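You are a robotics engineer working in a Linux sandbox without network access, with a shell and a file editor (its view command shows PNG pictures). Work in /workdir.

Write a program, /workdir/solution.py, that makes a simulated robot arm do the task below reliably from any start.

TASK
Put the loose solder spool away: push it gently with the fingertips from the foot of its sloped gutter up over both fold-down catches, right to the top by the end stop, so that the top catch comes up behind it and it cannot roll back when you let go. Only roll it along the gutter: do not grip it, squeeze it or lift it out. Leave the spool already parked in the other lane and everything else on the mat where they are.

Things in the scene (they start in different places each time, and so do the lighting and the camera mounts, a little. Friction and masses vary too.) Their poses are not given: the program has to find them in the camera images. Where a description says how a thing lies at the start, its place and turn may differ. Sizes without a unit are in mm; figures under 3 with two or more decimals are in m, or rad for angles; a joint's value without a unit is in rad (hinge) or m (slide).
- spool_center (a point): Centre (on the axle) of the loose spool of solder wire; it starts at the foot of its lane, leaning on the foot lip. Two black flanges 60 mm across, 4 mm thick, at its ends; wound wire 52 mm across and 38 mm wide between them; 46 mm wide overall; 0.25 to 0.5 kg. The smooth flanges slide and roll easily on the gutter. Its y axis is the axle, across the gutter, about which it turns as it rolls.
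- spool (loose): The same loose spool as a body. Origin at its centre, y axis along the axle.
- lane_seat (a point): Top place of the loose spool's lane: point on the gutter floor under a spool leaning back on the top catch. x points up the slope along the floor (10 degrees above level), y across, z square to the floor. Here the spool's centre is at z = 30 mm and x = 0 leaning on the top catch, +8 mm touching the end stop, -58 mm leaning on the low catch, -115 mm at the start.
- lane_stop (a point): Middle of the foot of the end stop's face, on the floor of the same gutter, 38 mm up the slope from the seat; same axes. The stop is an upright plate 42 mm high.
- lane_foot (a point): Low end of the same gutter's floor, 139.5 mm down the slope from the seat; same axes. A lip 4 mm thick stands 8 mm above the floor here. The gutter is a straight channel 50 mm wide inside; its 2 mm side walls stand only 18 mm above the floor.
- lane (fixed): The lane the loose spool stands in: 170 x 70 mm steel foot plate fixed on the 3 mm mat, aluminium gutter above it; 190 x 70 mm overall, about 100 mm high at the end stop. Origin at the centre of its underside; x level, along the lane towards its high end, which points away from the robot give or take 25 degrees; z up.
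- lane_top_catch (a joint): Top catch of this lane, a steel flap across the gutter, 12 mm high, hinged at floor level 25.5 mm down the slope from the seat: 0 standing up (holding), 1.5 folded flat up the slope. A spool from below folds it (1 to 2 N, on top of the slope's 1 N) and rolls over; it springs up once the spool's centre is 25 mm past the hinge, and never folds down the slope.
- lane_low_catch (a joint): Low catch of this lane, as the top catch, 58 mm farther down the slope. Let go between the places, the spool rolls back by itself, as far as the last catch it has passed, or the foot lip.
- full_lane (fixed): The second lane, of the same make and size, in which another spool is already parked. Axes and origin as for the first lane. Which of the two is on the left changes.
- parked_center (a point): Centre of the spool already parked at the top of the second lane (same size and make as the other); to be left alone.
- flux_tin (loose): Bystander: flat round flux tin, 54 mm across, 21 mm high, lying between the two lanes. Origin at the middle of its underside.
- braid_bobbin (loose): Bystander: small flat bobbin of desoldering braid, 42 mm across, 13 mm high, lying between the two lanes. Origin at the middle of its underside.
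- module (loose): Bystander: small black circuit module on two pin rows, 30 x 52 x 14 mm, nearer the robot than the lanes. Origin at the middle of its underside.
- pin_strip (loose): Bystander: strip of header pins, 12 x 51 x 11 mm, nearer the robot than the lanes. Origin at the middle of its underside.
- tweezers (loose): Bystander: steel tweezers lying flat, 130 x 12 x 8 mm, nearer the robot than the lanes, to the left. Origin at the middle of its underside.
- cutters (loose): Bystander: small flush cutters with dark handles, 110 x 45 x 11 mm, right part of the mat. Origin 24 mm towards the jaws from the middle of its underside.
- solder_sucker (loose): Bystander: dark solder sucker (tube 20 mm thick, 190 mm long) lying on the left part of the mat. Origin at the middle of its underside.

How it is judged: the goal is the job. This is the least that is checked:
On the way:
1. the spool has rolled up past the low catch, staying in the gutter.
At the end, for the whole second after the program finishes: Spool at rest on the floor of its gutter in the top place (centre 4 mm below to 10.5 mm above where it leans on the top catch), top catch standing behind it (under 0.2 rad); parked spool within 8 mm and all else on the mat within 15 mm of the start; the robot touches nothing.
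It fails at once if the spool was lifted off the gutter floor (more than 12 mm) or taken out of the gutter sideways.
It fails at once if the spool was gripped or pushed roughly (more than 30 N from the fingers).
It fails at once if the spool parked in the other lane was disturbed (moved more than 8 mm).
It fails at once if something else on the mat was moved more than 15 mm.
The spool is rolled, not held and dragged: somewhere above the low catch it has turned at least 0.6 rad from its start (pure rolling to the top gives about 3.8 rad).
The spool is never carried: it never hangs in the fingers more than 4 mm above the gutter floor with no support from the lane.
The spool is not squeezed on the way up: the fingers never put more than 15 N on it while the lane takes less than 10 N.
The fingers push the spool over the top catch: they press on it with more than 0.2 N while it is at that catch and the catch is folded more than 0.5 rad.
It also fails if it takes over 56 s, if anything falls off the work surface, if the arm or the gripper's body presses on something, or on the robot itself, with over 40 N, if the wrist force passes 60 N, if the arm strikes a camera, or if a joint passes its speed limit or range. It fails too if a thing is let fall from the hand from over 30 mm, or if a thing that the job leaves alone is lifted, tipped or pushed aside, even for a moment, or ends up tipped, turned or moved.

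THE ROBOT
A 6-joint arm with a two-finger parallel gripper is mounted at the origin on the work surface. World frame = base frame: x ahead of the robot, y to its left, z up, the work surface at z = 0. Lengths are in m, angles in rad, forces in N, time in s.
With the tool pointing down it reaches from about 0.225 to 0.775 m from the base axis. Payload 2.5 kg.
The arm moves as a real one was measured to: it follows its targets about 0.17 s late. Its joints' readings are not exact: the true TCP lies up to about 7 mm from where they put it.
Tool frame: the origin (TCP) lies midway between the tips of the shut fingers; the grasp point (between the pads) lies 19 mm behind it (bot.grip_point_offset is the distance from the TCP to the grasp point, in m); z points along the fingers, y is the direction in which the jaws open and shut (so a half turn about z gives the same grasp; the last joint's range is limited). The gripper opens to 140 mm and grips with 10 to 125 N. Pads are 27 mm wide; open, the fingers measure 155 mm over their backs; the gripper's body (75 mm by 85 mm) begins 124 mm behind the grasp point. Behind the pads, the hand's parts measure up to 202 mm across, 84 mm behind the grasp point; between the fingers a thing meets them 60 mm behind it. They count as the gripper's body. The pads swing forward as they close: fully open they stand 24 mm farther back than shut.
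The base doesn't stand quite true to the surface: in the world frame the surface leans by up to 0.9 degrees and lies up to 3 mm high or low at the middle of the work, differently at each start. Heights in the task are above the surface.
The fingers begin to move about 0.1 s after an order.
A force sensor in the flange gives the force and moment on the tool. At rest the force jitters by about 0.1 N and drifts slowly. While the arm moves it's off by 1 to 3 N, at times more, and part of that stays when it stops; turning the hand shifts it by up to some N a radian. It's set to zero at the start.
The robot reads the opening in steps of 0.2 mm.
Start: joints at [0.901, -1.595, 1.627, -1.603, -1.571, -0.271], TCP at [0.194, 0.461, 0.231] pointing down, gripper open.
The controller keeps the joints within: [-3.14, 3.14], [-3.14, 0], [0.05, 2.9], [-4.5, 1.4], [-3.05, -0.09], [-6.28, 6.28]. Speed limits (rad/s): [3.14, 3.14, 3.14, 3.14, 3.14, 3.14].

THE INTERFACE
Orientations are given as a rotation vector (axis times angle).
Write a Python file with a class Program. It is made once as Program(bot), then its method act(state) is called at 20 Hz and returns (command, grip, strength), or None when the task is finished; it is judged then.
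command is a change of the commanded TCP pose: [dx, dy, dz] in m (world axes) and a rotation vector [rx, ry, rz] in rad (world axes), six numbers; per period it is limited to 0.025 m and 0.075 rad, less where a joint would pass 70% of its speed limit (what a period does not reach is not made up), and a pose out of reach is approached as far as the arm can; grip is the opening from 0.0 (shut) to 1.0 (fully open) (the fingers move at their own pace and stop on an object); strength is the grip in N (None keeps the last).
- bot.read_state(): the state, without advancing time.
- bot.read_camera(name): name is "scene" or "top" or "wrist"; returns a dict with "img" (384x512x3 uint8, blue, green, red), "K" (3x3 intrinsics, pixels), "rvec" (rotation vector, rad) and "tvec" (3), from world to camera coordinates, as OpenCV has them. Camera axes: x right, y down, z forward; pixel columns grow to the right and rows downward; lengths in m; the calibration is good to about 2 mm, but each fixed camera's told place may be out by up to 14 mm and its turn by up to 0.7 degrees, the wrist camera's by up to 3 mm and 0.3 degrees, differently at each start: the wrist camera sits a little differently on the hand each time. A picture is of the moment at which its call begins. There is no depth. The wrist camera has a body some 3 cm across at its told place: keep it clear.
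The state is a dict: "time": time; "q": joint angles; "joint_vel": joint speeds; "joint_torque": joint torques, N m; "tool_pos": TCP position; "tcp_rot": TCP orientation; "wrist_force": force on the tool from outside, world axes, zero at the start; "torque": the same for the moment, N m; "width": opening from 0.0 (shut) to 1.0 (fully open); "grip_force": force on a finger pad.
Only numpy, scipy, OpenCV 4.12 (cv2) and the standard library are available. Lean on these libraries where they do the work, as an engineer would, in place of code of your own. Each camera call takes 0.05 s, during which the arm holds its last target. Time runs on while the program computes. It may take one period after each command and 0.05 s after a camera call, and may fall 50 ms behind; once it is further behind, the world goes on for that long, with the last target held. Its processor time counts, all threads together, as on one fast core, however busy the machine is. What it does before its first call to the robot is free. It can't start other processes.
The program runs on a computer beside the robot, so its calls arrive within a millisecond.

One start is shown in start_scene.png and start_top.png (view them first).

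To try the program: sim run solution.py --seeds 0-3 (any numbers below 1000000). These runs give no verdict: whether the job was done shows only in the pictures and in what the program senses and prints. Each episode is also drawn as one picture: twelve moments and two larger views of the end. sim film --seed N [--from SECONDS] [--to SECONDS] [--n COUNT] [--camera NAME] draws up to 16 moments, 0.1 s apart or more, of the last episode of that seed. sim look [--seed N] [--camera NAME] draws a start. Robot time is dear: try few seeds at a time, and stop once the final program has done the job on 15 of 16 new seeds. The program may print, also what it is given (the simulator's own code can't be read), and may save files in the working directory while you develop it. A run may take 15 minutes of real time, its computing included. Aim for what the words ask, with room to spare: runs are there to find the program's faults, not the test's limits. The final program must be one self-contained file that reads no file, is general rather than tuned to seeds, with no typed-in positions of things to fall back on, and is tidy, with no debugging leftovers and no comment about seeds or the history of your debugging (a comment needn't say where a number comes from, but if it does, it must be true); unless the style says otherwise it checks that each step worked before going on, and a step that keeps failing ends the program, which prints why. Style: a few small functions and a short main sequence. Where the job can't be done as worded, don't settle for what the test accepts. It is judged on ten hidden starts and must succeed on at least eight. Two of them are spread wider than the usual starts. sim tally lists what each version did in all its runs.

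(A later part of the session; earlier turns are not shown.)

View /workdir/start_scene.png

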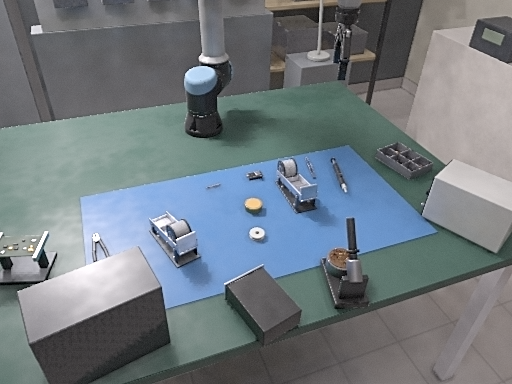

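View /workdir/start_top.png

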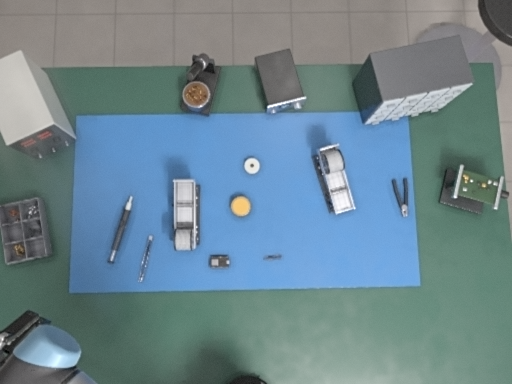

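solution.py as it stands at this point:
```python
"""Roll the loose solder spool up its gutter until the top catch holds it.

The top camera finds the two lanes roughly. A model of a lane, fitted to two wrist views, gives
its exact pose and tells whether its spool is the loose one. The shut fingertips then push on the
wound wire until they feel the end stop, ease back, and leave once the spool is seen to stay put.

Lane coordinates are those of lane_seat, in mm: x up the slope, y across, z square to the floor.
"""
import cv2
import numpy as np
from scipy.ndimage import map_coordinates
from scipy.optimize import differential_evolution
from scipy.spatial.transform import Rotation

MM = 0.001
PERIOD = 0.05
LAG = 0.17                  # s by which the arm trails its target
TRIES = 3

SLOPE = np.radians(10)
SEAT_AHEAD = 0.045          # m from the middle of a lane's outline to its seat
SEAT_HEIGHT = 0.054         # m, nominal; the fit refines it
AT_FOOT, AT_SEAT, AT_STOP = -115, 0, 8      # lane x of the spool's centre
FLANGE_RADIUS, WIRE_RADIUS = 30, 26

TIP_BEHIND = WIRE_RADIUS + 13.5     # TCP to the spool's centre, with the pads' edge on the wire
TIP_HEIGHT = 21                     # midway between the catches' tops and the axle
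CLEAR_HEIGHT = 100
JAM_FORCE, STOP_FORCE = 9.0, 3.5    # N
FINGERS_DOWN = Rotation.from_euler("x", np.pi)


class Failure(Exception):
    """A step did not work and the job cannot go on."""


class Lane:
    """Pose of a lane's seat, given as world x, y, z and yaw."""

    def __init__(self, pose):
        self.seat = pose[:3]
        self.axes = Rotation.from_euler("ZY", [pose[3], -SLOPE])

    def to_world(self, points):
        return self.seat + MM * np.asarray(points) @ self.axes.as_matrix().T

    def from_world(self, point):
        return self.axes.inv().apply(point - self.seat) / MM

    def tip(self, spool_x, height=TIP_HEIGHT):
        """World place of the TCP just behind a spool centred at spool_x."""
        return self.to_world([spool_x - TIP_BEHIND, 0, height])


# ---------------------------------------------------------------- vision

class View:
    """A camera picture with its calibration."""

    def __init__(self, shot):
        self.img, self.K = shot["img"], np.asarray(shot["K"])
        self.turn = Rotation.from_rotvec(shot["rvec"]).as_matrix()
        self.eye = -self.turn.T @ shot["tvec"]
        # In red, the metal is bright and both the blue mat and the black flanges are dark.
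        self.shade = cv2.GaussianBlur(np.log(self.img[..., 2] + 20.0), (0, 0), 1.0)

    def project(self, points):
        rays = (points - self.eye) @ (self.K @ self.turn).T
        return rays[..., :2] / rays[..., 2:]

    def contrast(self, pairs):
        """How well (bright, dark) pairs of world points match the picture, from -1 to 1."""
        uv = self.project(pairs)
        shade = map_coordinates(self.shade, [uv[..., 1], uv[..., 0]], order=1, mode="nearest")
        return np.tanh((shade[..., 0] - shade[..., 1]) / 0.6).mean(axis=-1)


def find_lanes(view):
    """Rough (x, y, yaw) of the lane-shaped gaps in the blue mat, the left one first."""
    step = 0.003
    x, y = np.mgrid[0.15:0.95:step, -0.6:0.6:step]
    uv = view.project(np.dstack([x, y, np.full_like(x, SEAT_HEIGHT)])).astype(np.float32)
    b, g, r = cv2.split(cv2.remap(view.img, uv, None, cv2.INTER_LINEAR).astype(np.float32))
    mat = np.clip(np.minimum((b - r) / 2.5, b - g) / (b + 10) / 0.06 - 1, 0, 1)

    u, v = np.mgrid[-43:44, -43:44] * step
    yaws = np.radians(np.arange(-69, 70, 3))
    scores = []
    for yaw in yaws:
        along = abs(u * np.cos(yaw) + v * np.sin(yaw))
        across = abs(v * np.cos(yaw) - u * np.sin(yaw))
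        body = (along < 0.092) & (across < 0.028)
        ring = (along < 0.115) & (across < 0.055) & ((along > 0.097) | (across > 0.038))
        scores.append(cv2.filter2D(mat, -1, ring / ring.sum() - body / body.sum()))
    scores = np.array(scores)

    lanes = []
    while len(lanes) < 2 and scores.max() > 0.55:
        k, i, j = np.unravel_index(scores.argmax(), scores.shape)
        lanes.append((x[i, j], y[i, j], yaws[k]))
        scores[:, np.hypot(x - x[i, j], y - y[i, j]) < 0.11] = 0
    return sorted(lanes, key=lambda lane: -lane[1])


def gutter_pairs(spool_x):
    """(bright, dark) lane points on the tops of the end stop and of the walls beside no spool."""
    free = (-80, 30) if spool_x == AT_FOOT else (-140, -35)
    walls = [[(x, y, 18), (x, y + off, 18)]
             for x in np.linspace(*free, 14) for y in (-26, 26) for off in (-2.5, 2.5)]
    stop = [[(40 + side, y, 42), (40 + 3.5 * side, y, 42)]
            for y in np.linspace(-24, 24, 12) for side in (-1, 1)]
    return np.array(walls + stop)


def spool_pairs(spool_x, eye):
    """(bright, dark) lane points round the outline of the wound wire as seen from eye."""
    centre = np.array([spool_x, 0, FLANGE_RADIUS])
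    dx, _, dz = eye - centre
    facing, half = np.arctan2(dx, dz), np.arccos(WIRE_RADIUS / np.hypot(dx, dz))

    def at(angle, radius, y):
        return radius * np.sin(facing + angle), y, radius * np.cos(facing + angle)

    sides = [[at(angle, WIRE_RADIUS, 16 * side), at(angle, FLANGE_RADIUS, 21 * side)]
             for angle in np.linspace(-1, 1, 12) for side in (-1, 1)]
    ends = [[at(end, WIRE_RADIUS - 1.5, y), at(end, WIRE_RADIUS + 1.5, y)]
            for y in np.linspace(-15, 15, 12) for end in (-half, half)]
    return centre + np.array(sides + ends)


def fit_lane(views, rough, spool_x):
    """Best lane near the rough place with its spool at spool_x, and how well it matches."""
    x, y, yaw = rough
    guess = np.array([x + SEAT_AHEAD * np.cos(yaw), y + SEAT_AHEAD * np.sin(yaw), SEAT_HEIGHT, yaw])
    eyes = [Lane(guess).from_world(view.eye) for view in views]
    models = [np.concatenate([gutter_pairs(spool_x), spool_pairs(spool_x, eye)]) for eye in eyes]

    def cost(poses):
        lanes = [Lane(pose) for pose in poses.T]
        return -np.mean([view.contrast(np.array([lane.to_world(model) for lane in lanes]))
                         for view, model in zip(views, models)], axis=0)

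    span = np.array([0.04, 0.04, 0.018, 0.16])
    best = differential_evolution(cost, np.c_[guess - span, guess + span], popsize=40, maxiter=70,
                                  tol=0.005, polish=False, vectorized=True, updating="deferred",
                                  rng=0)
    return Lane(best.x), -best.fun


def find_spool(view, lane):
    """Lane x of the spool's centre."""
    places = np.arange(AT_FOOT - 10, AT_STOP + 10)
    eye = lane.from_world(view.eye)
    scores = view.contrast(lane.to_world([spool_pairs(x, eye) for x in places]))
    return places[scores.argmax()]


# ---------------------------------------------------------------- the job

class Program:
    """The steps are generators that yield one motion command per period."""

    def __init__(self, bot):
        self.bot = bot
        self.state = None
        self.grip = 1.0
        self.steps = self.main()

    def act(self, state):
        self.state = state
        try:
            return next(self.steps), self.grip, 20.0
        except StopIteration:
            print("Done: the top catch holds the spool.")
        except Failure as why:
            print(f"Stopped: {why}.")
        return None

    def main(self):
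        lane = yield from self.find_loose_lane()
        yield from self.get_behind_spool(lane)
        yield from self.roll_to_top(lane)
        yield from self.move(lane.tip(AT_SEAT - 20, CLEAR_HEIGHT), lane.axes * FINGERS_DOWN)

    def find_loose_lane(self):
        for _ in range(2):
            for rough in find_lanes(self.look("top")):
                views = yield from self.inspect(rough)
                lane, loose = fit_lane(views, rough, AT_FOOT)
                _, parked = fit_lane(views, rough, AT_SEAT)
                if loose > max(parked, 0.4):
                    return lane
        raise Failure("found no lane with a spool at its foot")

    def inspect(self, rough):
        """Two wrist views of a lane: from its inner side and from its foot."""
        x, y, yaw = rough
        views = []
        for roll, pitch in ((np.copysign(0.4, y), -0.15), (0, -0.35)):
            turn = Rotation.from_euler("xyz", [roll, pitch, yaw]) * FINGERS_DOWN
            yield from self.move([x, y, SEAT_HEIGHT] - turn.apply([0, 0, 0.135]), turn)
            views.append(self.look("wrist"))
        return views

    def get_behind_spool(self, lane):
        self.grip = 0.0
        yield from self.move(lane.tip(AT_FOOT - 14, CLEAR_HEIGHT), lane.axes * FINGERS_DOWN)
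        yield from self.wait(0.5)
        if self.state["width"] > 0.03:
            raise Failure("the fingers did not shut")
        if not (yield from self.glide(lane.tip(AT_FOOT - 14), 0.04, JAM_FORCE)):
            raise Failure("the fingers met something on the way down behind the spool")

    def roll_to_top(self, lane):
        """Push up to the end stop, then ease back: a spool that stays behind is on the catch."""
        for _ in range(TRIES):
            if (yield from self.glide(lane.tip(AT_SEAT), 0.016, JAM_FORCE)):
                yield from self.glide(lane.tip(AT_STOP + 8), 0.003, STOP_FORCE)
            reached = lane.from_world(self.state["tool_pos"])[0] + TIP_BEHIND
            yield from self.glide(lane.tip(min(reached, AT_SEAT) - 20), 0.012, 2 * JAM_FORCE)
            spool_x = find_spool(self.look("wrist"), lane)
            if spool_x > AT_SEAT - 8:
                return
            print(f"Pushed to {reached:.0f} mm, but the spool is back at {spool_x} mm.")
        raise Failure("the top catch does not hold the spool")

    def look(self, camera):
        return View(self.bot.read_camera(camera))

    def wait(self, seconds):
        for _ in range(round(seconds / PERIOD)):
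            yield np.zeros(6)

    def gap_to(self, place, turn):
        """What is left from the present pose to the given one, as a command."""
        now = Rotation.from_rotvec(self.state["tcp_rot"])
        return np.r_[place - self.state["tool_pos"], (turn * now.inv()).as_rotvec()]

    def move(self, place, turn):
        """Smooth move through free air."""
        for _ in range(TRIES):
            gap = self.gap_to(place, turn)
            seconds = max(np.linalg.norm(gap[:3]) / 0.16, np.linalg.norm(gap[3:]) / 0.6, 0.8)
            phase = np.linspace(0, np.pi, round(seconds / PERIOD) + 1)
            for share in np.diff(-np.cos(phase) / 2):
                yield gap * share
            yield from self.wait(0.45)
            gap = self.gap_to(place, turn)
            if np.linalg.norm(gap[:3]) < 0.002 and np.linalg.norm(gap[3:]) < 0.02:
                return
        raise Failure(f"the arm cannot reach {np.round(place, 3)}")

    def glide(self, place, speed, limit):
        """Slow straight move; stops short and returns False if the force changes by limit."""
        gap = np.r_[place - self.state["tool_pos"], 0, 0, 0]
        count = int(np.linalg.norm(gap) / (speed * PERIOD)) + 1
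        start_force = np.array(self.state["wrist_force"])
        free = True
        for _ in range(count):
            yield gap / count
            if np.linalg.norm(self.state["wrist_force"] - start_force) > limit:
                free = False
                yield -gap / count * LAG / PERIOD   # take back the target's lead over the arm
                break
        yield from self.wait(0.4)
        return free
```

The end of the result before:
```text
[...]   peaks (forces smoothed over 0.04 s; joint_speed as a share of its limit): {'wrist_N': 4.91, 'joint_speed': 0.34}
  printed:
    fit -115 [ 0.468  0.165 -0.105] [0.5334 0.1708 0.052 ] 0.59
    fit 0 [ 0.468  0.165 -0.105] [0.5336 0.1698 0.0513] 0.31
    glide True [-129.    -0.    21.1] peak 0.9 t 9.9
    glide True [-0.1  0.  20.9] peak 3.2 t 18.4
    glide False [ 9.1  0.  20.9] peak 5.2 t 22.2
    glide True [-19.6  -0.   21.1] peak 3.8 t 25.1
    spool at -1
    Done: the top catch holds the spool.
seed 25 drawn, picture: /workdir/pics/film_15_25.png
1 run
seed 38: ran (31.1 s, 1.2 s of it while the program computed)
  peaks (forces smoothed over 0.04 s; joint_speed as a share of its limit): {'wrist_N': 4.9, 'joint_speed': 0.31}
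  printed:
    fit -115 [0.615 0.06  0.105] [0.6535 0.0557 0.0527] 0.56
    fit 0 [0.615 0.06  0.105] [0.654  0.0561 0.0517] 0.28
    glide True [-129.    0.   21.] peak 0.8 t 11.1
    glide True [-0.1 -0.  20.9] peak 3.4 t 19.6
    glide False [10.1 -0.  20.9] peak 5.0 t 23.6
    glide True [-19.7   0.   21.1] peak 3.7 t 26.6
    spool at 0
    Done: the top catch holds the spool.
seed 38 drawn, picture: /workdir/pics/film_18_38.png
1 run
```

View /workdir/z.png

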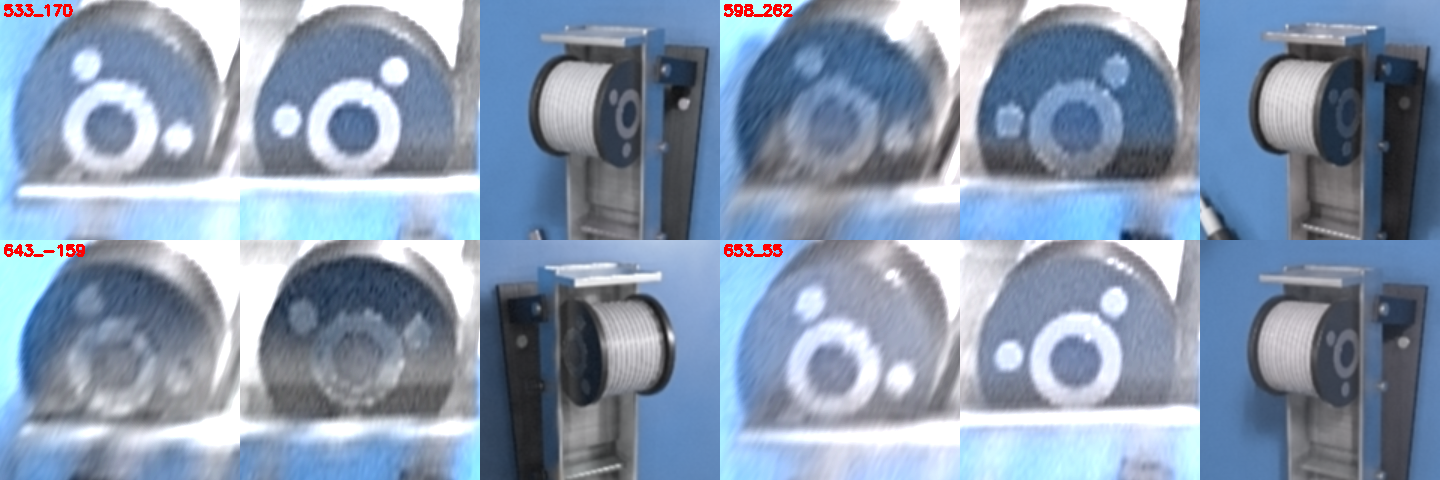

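```bash
cd /workdir; sed -i 's/span = np.array(\[0.04, 0.04, 0.018, 0.16\])/span = np.array([0.04, 0.04, 0.018, 0.22])/' solution.py
python3 - <<'E'
import pickle,glob,numpy as np
from solution import *
rng=np.random.default_rng(1)
for f in sorted(glob.glob('data/d_*')+glob.glob('old/d_*')):
    d=pickle.load(open(f,'rb'));A=d['A'];yaw=np.arctan2(A[1,0],A[0,0]);V=[View(s) for s in d['shots'][-3:-1]];o=[]
    r0=np.r_[d['seat'][:2]-.045*np.array([np.cos(yaw),np.sin(yaw)]),yaw]
    for _ in range(8):
        l,sc=fit_lane(V,r0+rng.uniform(-1,1,3)*[.03,.03,.17],AT_FOOT);o.append(round(float(np.linalg.norm(l.seat-d['seat'])*1000),1))
    print(f,round(yaw,3),o)
E
```

View /workdir/pics/film_16_21.png

```text
data/d_533_170.pkl -0.105 [0.2, 0.0, 0.1, 0.1, 0.1, 0.1, 0.1, 0.1]
data/d_598_262.pkl -0.338 [0.1, 0.3, 0.2, 0.0, 0.0, 0.1, 0.2, 0.1]
data/d_643_-159.pkl -0.279 [0.0, 0.1, 0.2, 0.2, 0.1, 0.3, 0.0, 0.2]
data/d_653_55.pkl 0.117 [0.3, 0.1, 0.1, 0.2, 0.1, 0.2, 0.3, 0.2]
old/d_551_-282.pkl 0.386 [0.2, 0.1, 0.1, 0.1, 0.0, 0.1, 0.2, 0.1]
old/d_602_65.pkl -0.395 [0.1, 0.1, 0.2, 0.0, 0.0, 0.1, 0.1, 0.2]
old/d_633_143.pkl -0.332 [0.0, 0.3, 0.1, 0.1, 0.1, 0.2, 0.2, 0.2]
old/d_658_-117.pkl 0.073 [0.2, 0.3, 0.1, 0.2, 0.1, 0.1, 0.1, 0.2]
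```

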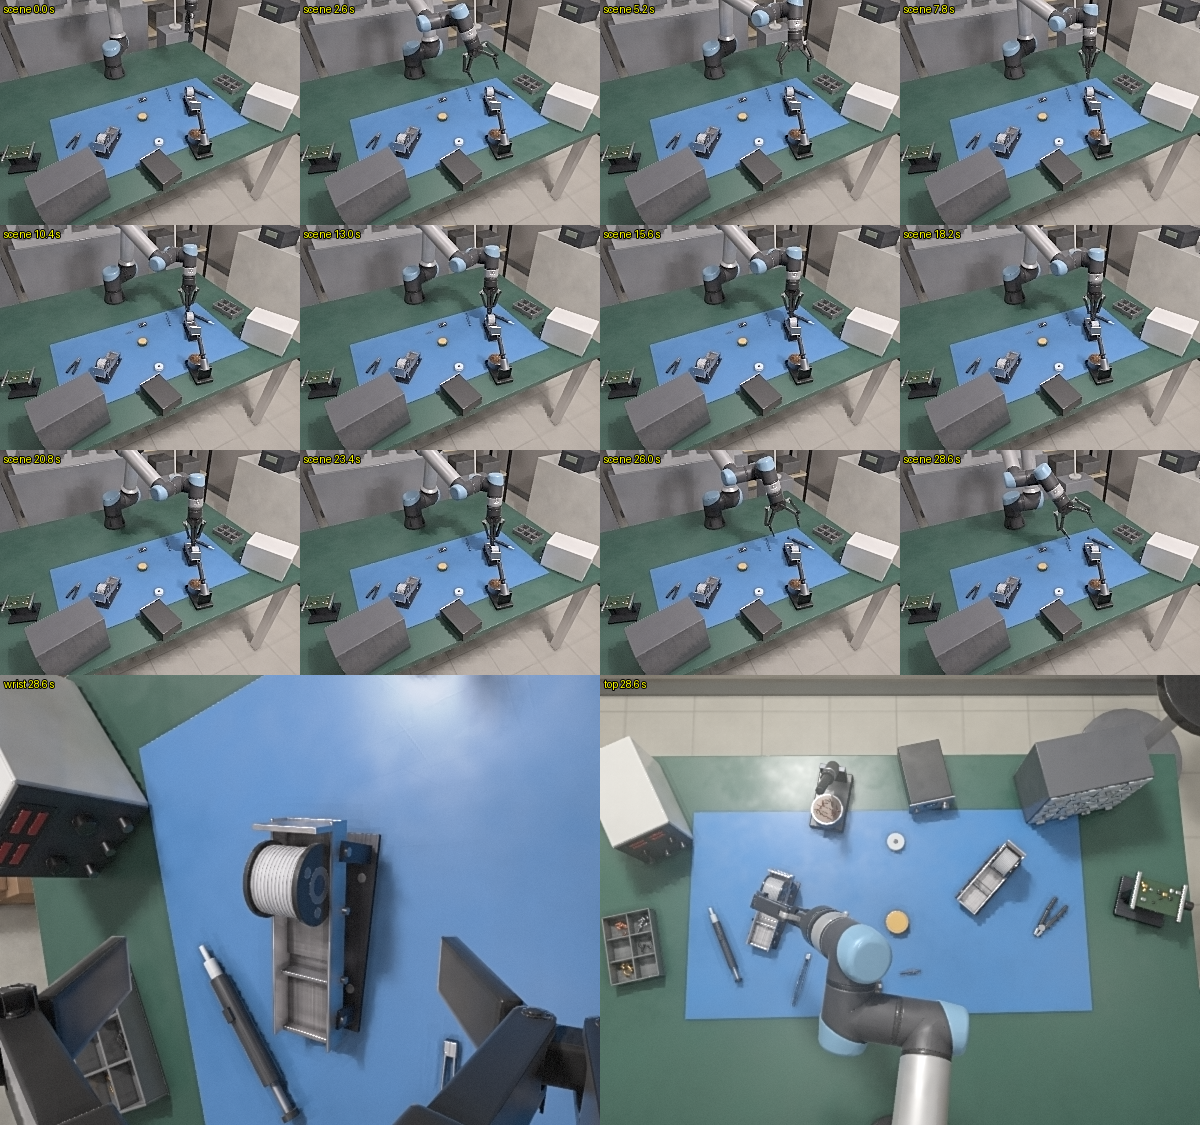

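```bash
cd /workdir; sim run solution.py --seeds 1000-1007 | tee f1.txt
```

```text
seed 1000: ran (32.53 s, 2.33 s of it while the program computed)
  peaks (forces smoothed over 0.04 s; joint_speed as a share of its limit): {'wrist_N': 6.14, 'joint_speed': 0.32}
  printed:
    Done: the top catch holds the spool.
seed 1001: ran (29.14 s, 1.39 s of it while the program computed)
  peaks (forces smoothed over 0.04 s; joint_speed as a share of its limit): {'wrist_N': 5.13, 'joint_speed': 0.31}
  printed:
    Done: the top catch holds the spool.
seed 1002: ran (32.49 s, 2.34 s of it while the program computed)
  peaks (forces smoothed over 0.04 s; joint_speed as a share of its limit): {'wrist_N': 6.54, 'joint_speed': 0.33}
  printed:
    Done: the top catch holds the spool.
seed 1003: ran (28.2 s, 1.35 s of it while the program computed)
  peaks (forces smoothed over 0.04 s; joint_speed as a share of its limit): {'wrist_N': 5.11, 'joint_speed': 0.26}
  printed:
    Done: the top catch holds the spool.
seed 1004: ran (28.82 s, 1.22 s of it while the program computed)
  peaks (forces smoothed over 0.04 s; joint_speed as a share of its limit): {'wrist_N': 5.64, 'joint_speed': 0.28}
  printed:
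    Done: the top catch holds the spool.
seed 1005: ran (25.93 s, 1.28 s of it while the program computed)
  peaks (forces smoothed over 0.04 s; joint_speed as a share of its limit): {'wrist_N': 6.17, 'joint_speed': 0.28}
  printed:
    Done: the top catch holds the spool.
seed 1006: ran (31.07 s, 2.27 s of it while the program computed)
  peaks (forces smoothed over 0.04 s; joint_speed as a share of its limit): {'wrist_N': 4.81, 'joint_speed': 0.33}
  printed:
    Done: the top catch holds the spool.
seed 1007: ran (32.37 s, 2.47 s of it while the program computed)
  peaks (forces smoothed over 0.04 s; joint_speed as a share of its limit): {'wrist_N': 5.44, 'joint_speed': 0.35}
  printed:
    Done: the top catch holds the spool.
seed 1000 drawn, picture: /workdir/pics/film_26_1000.png
seed 1001 drawn, picture: /workdir/pics/film_26_1001.png
seed 1002 drawn, picture: /workdir/pics/film_26_1002.png
seed 1003 drawn, picture: /workdir/pics/film_26_1003.png
seed 1004 drawn, picture: /workdir/pics/film_26_1004.png
seed 1005 drawn, picture: /workdir/pics/film_26_1005.png
seed 1006 drawn, picture: /workdir/pics/film_26_1006.png
seed 1007 drawn, picture: /workdir/pics/film_26_1007.png
8 run
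```

```bash
cd /workdir; sim run solution.py --seeds 1008-1015 | tee f2.txt; python3 - <<'E'
import cv2,glob,numpy as np
for n,rng in enumerate((range(1000,1008),range(1008,1016))):
    T=[]
    for s in rng:
        im=cv2.imread(glob.glob(f'pics/film_*_{s}.png')[0])
        a=im[:225,:300];b=im[450:675,900:];w=cv2.resize(im[675:1000,130:470],(300,225*1));t=cv2.resize(im[675:,600:],(300,225))
        r=np.hstack([a[50:200,30:290],b[50:200,30:290]]);r=cv2.resize(r,(960,277))
        r=np.vstack([r,np.hstack([cv2.resize(im[675:975,60:540],(480,300)),im[740:1040,660:1140]])[:220]]);cv2.putText(r,str(s),(5,25),0,.9,(0,0,255),2);T.append(r)
    cv2.imwrite(f'z{n}.png',np.vstack([np.hstack(T[i:i+2]) for i in range(0,8,2)]))
E
```

View /workdir/z0.png

View /workdir/z1.png

```text
seed 1008: ran (33.64 s, 2.64 s of it while the program computed)
  peaks (forces smoothed over 0.04 s; joint_speed as a share of its limit): {'wrist_N': 5.34, 'joint_speed': 0.32}
  printed:
    Done: the top catch holds the spool.
seed 1009: ran (28.72 s, 1.48 s of it while the program computed)
  peaks (forces smoothed over 0.04 s; joint_speed as a share of its limit): {'wrist_N': 5.03, 'joint_speed': 0.31}
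  printed:
    Done: the top catch holds the spool.
seed 1010: ran (47.16 s, 2.56 s of it while the program computed)
  peaks (forces smoothed over 0.04 s; joint_speed as a share of its limit): {'wrist_N': 7.59, 'joint_speed': 0.32}
  printed:
    Pushed to 8 mm, but the spool is back at -34 mm.
    Pushed to 8 mm, but the spool is back at -34 mm.
    Pushed to 8 mm, but the spool is back at -34 mm.
    Stopped: the top catch does not hold the spool.
seed 1011: ran (32.12 s, 2.38 s of it while the program computed)
  peaks (forces smoothed over 0.04 s; joint_speed as a share of its limit): {'wrist_N': 4.81, 'joint_speed': 0.29}
  printed:
    Done: the top catch holds the spool.
seed 1012: ran (29.35 s, 1.5 s of it while the program computed)
  peaks (forces smoothed over 0.04 s; joint_speed as a share of its limit): {'wrist_N': 5.21, 'joint_speed': 0.35}
  printed:
    Done: the top catch holds the spool.
seed 1013: ran (27.8 s, 1.3 s of it while the program computed)
  peaks (forces smoothed over 0.04 s; joint_speed as a share of its limit): {'wrist_N': 5.53, 'joint_speed': 0.27}
  printed:
    Done: the top catch holds the spool.
seed 1014: ran (33.93 s, 2.27 s of it while the program computed)
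  peaks (forces smoothed over 0.04 s; joint_speed as a share of its limit): {'wrist_N': 5.47, 'joint_speed': 0.29}
  printed:
    Done: the top catch holds the spool.
seed 1015: ran (32.42 s, 2.37 s of it while the program computed)
  peaks (forces smoothed over 0.04 s; joint_speed as a share of its limit): {'wrist_N': 5.89, 'joint_speed': 0.29}
  printed:
    Done: the top catch holds the spool.
seed 1008 drawn, picture: /workdir/pics/film_34_1008.png
seed 1009 drawn, picture: /workdir/pics/film_34_1009.png
seed 1010 drawn, picture: /workdir/pics/film_34_1010.png
seed 1011 drawn, picture: /workdir/pics/film_34_1011.png
seed 1012 drawn, picture: /workdir/pics/film_34_1012.png
seed 1013 drawn, picture: /workdir/pics/film_34_1013.png
seed 1014 drawn, picture: /workdir/pics/film_34_1014.png
seed 1015 drawn, picture: /workdir/pics/film_34_1015.png
8 run
```

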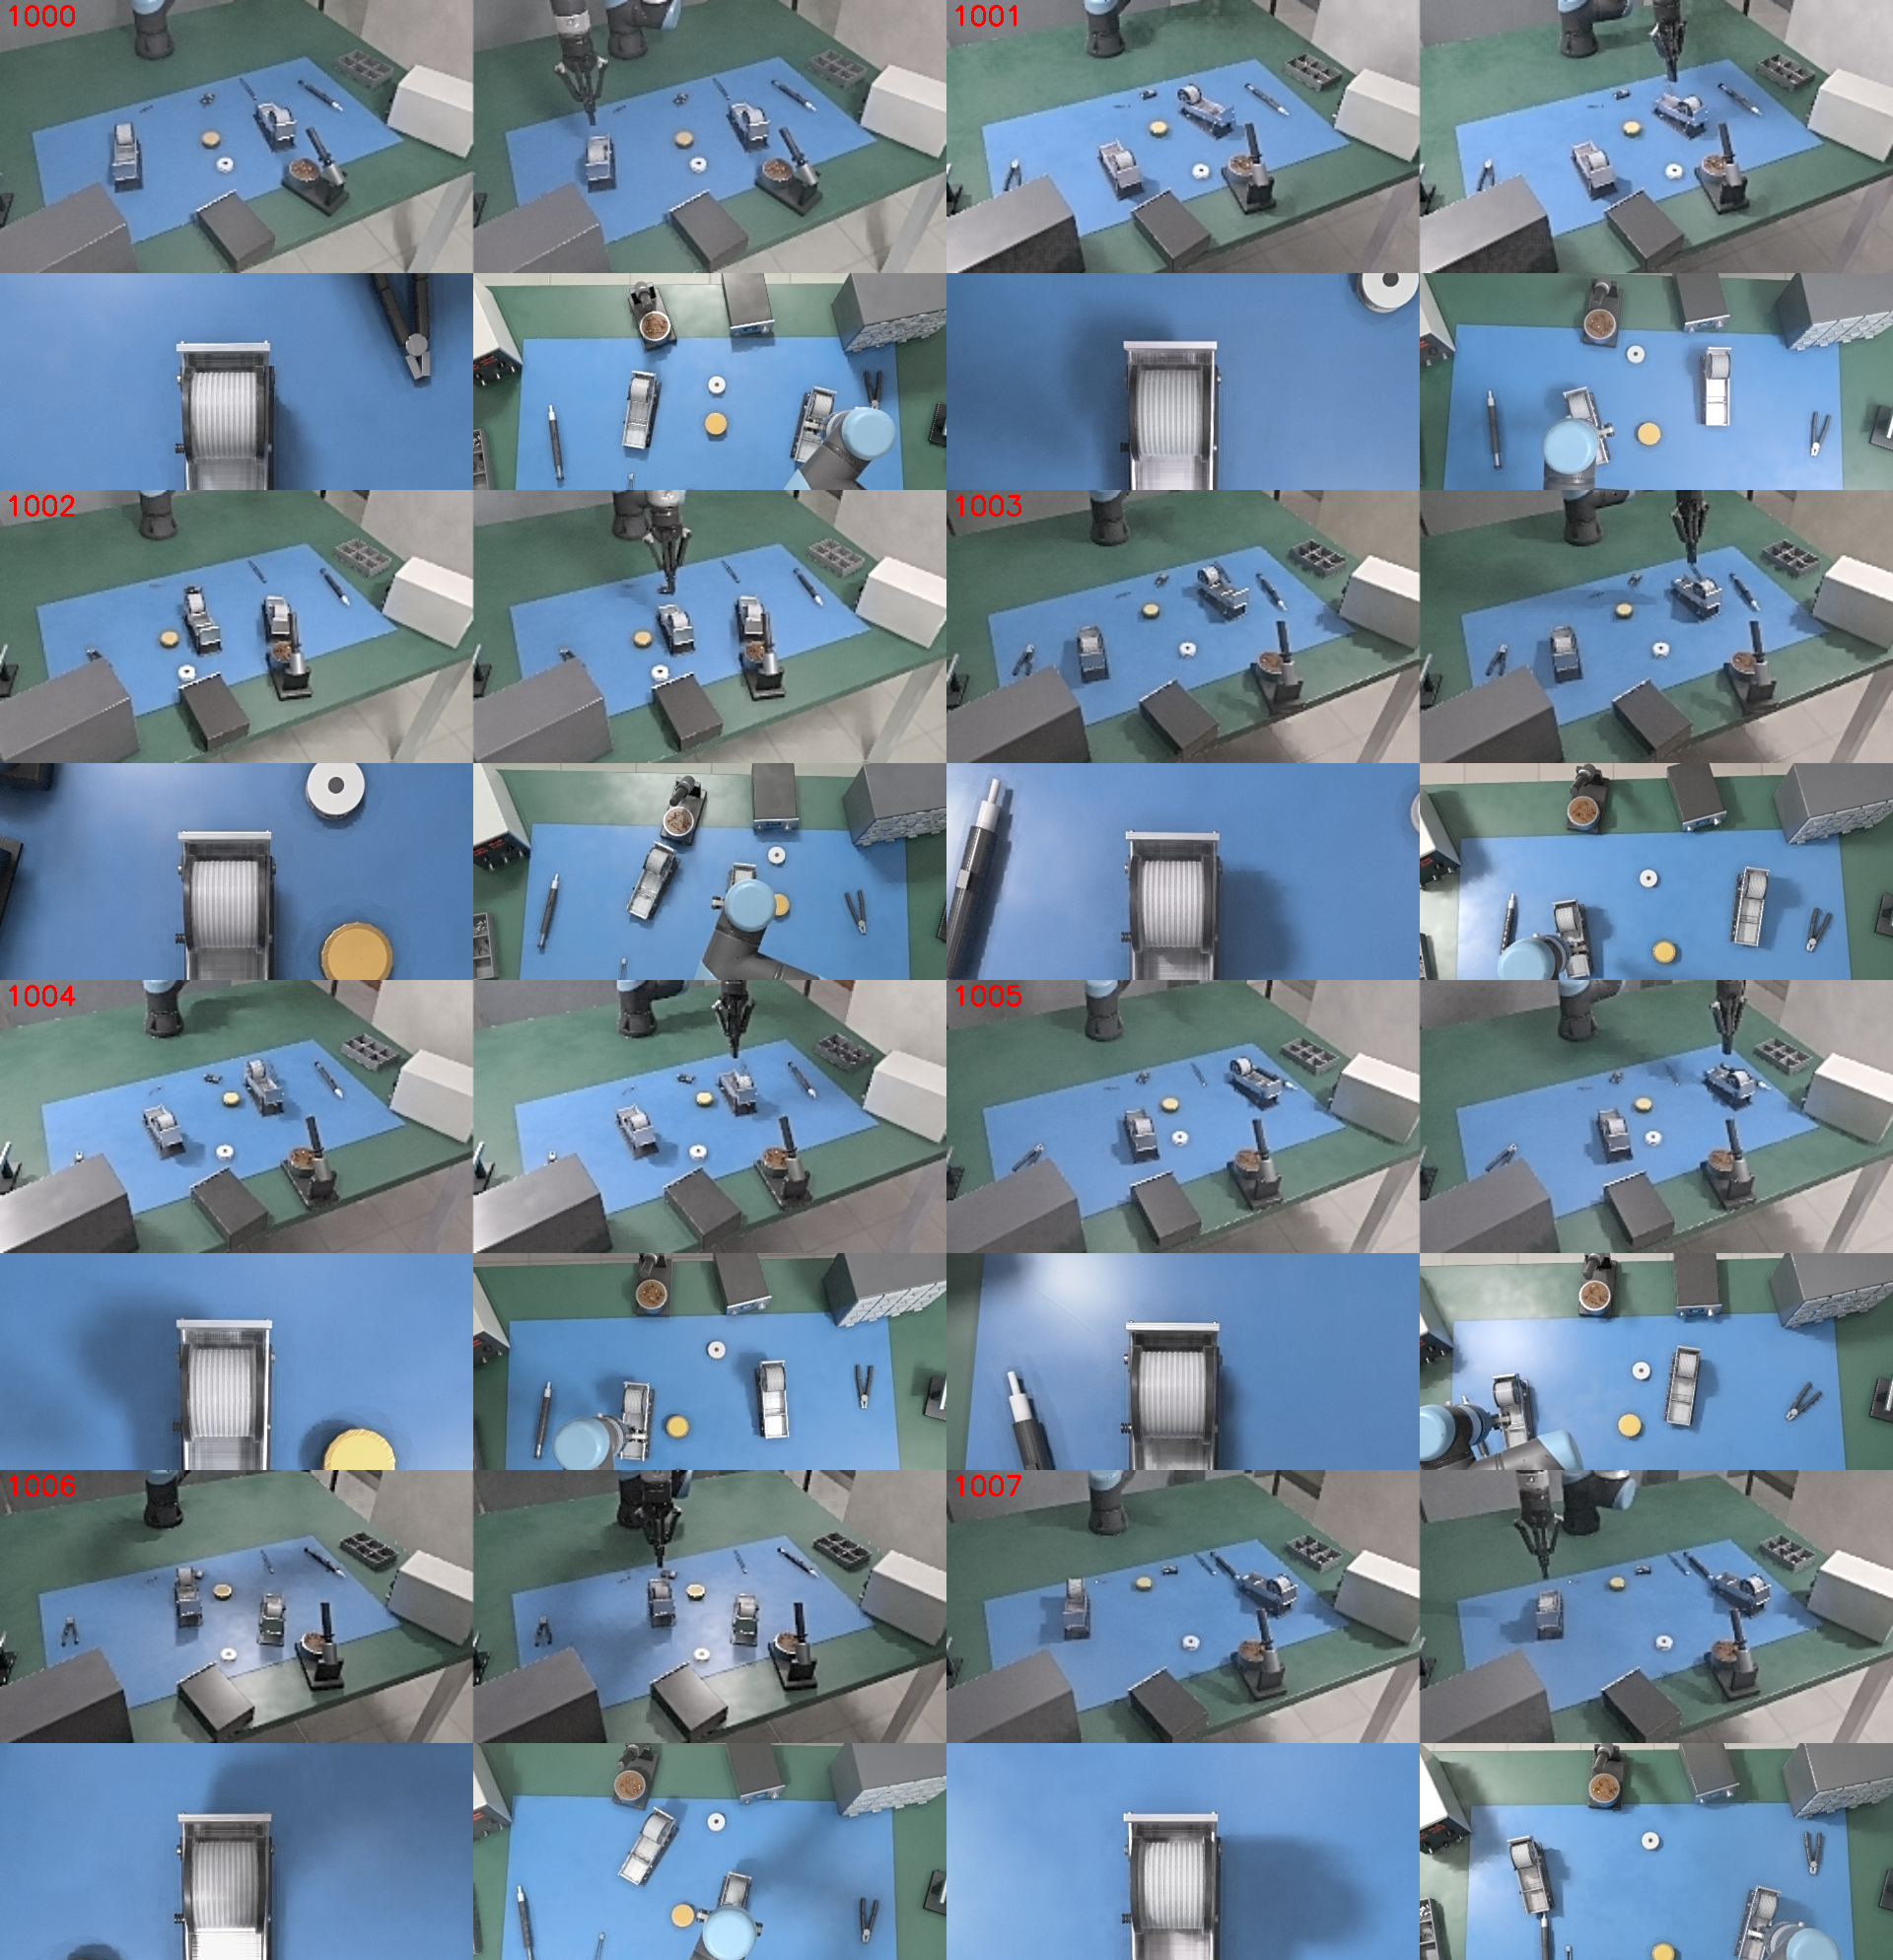

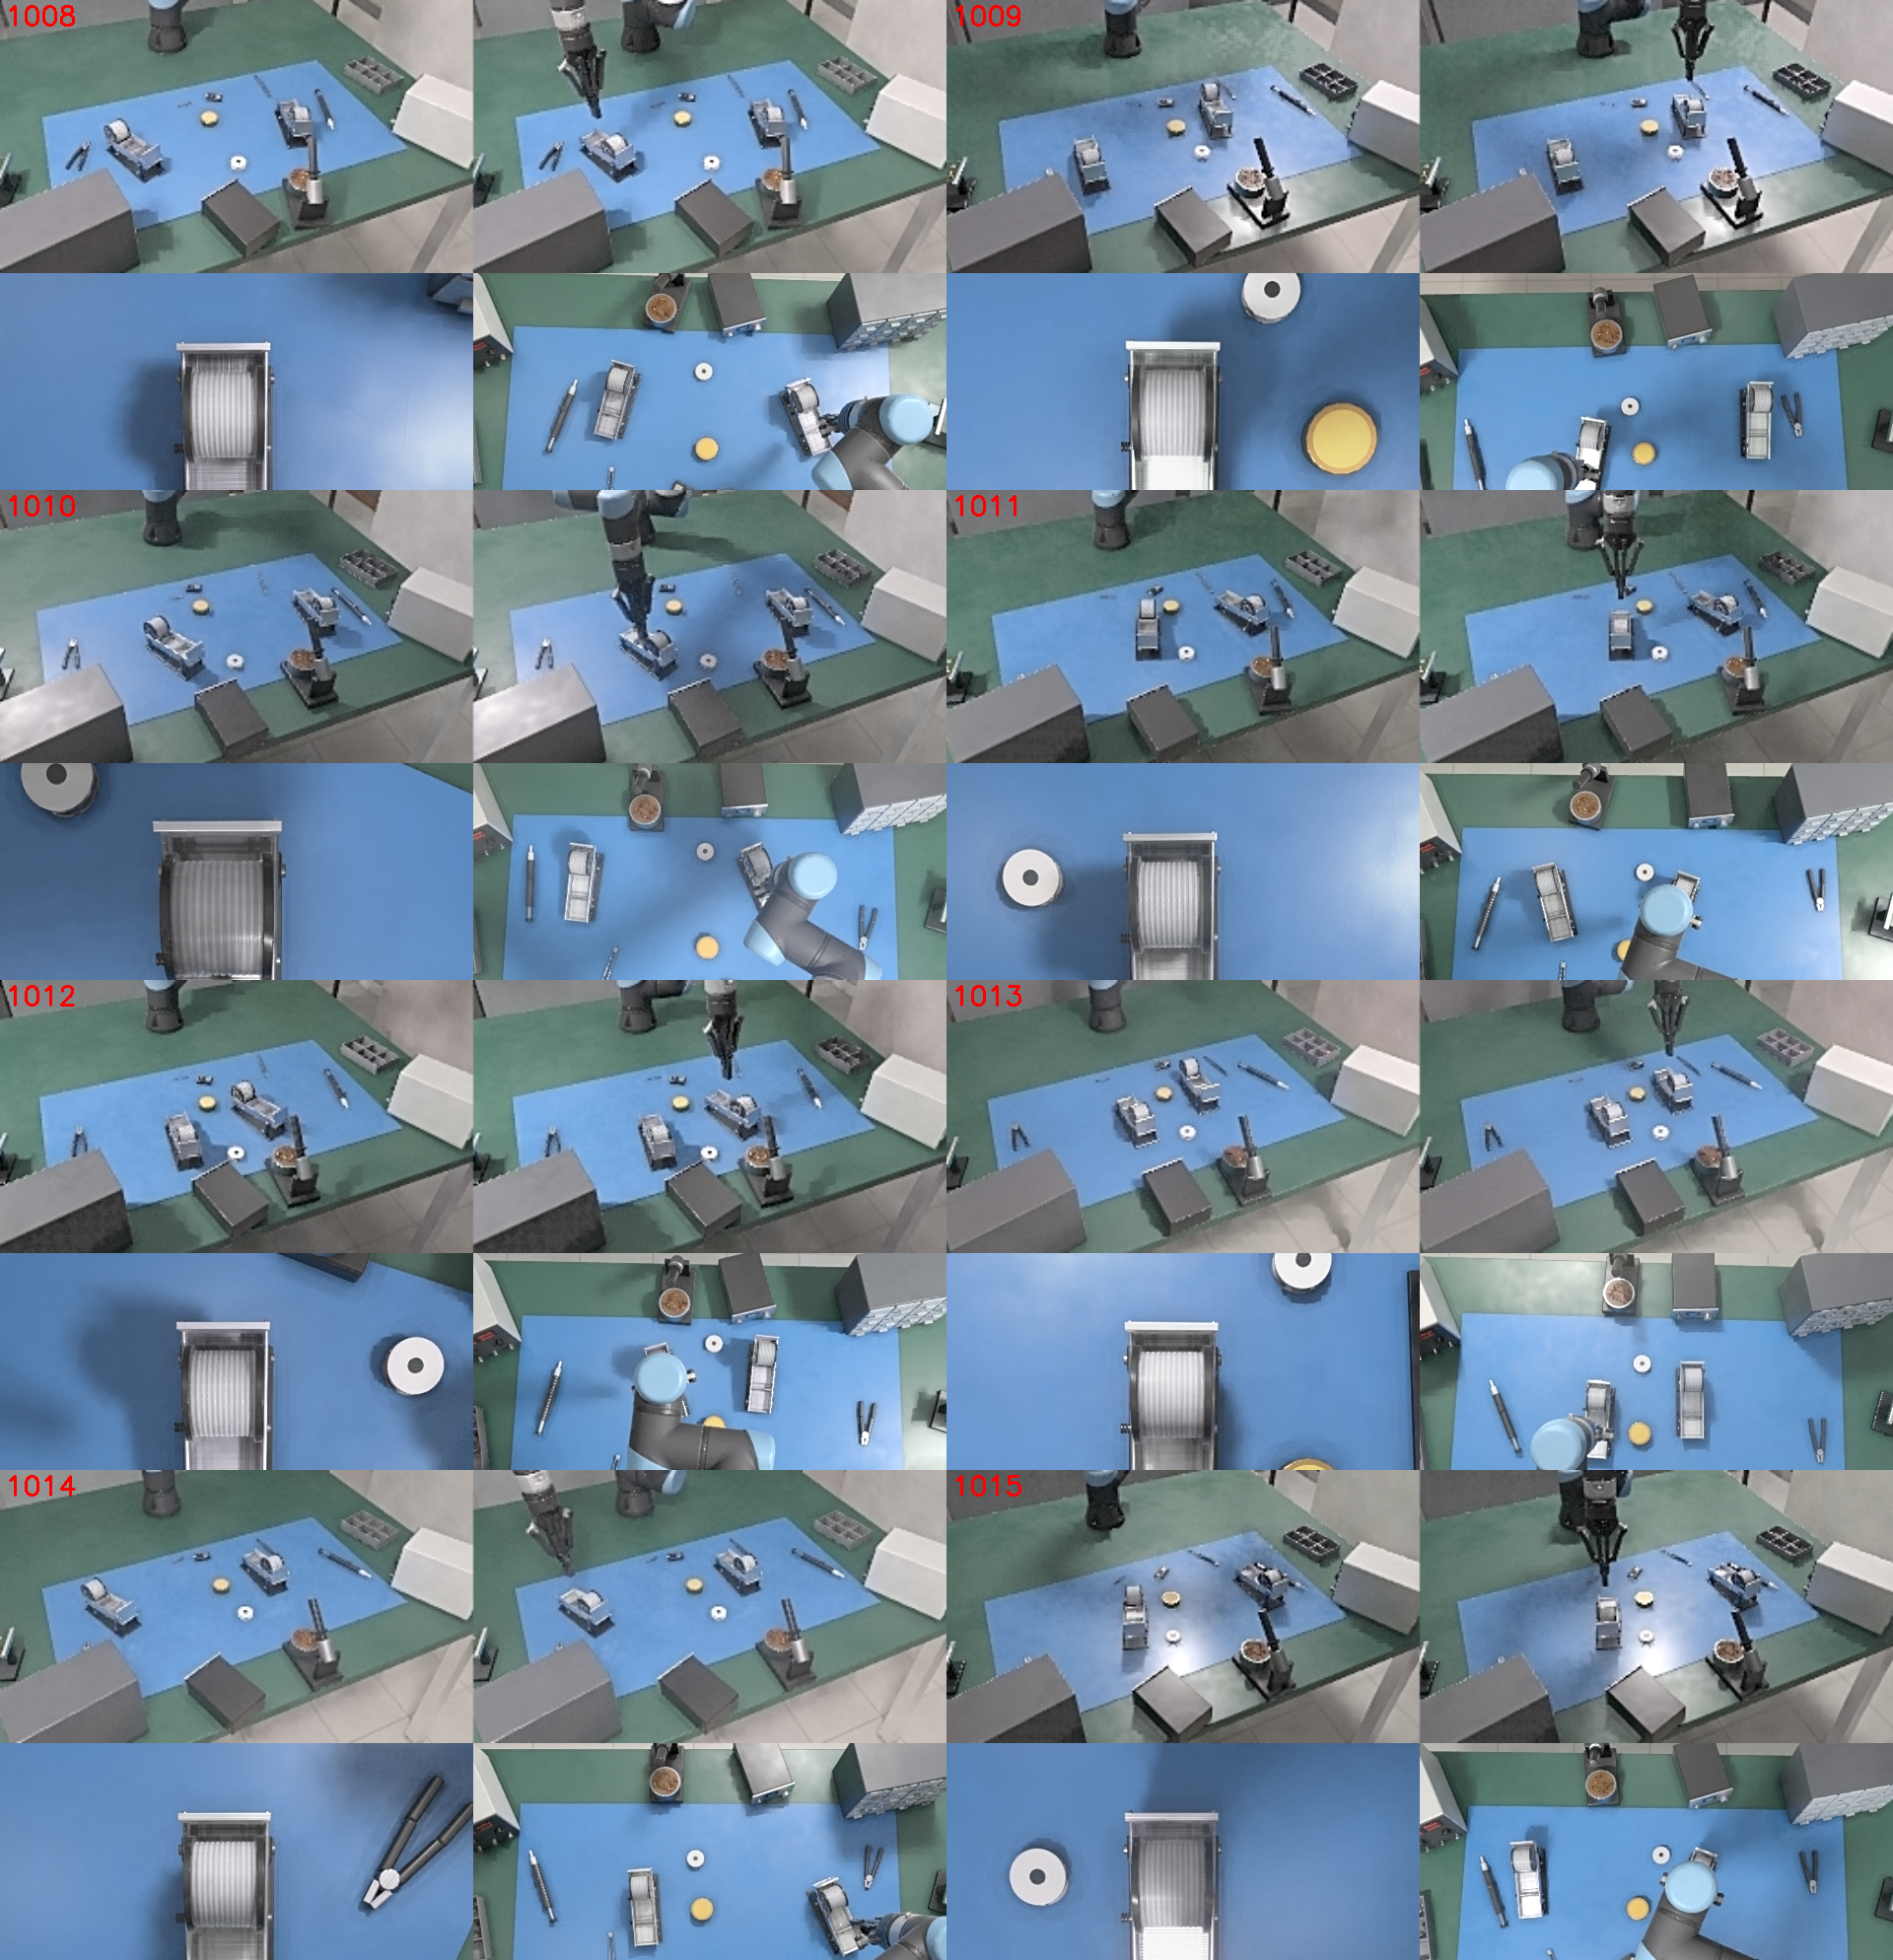

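```bash
cd /workdir; f=$(sim film --seed 1010 --from 27 --to 47.1 --n 12 --camera wrist | grep -o '/workdir.*png'); cp $f z.png; sim tally; mkdir -p scratch; mv probe?.py coarse.py fit.py base.py e1.* dev*.* show.py roll*.py t?.py out_* f?.txt data old looks z0.png z1.png scratch/; ls
```

View /workdir/z.png

```text
version 1, probe0.py: 4 runs, on seeds 0-3; peak wrist force 0 N, highest fall 0 mm, largest shift of a thing to be left alone 0 mm
version 2, probe1.py: 3 runs, on seeds 0-2; peak wrist force 1 N, highest fall 0 mm, largest shift of a thing to be left alone 0 mm
version 3, e1.py: 1 runs, on seeds 2; peak wrist force 17 N, highest fall 0 mm, largest shift of a thing to be left alone 0 mm
version 4, dev.py: 8 runs, on seeds 0-3,12,21,25,38; peak wrist force 6 N, highest fall 0 mm, largest shift of a thing to be left alone 0 mm
version 5, dev2.py: 2 runs, on seeds 0,3; peak wrist force 6 N, highest fall 0 mm, largest shift of a thing to be left alone 0 mm
version 6, solution.py as it stands: 16 runs, on seeds 1000-1015; peak wrist force 8 N, highest fall 0 mm, largest shift of a thing to be left alone 0 mm
pics
scratch
solution.py
start_scene.png
start_top.png
z.png
```

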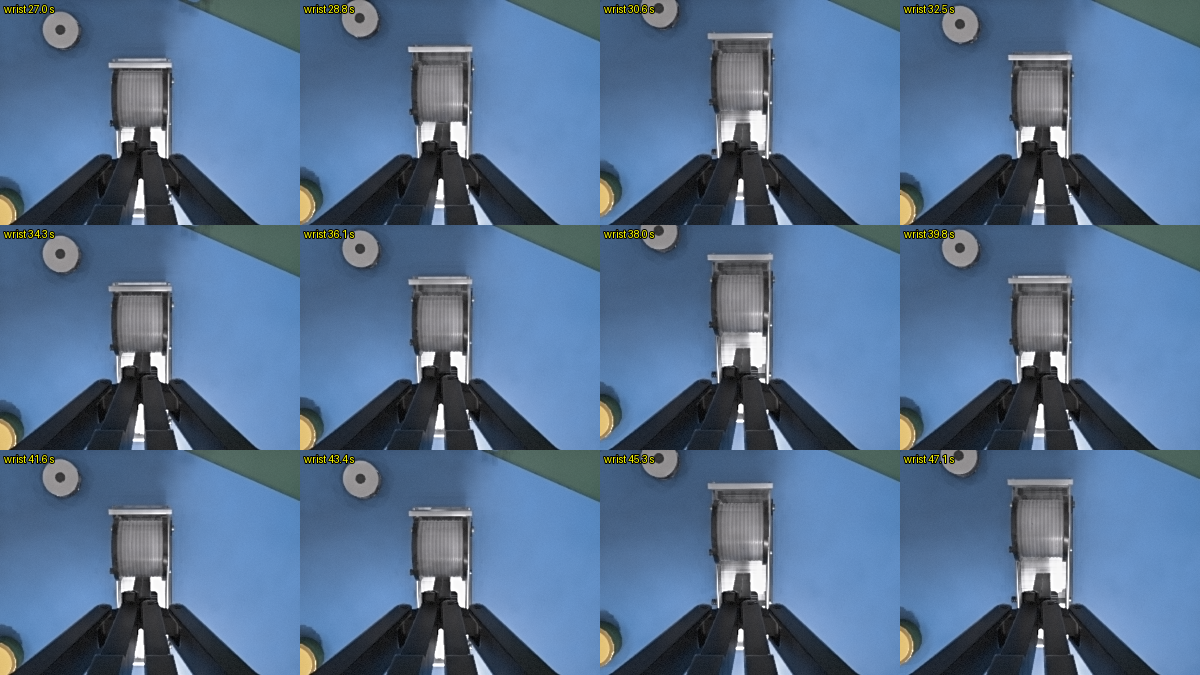

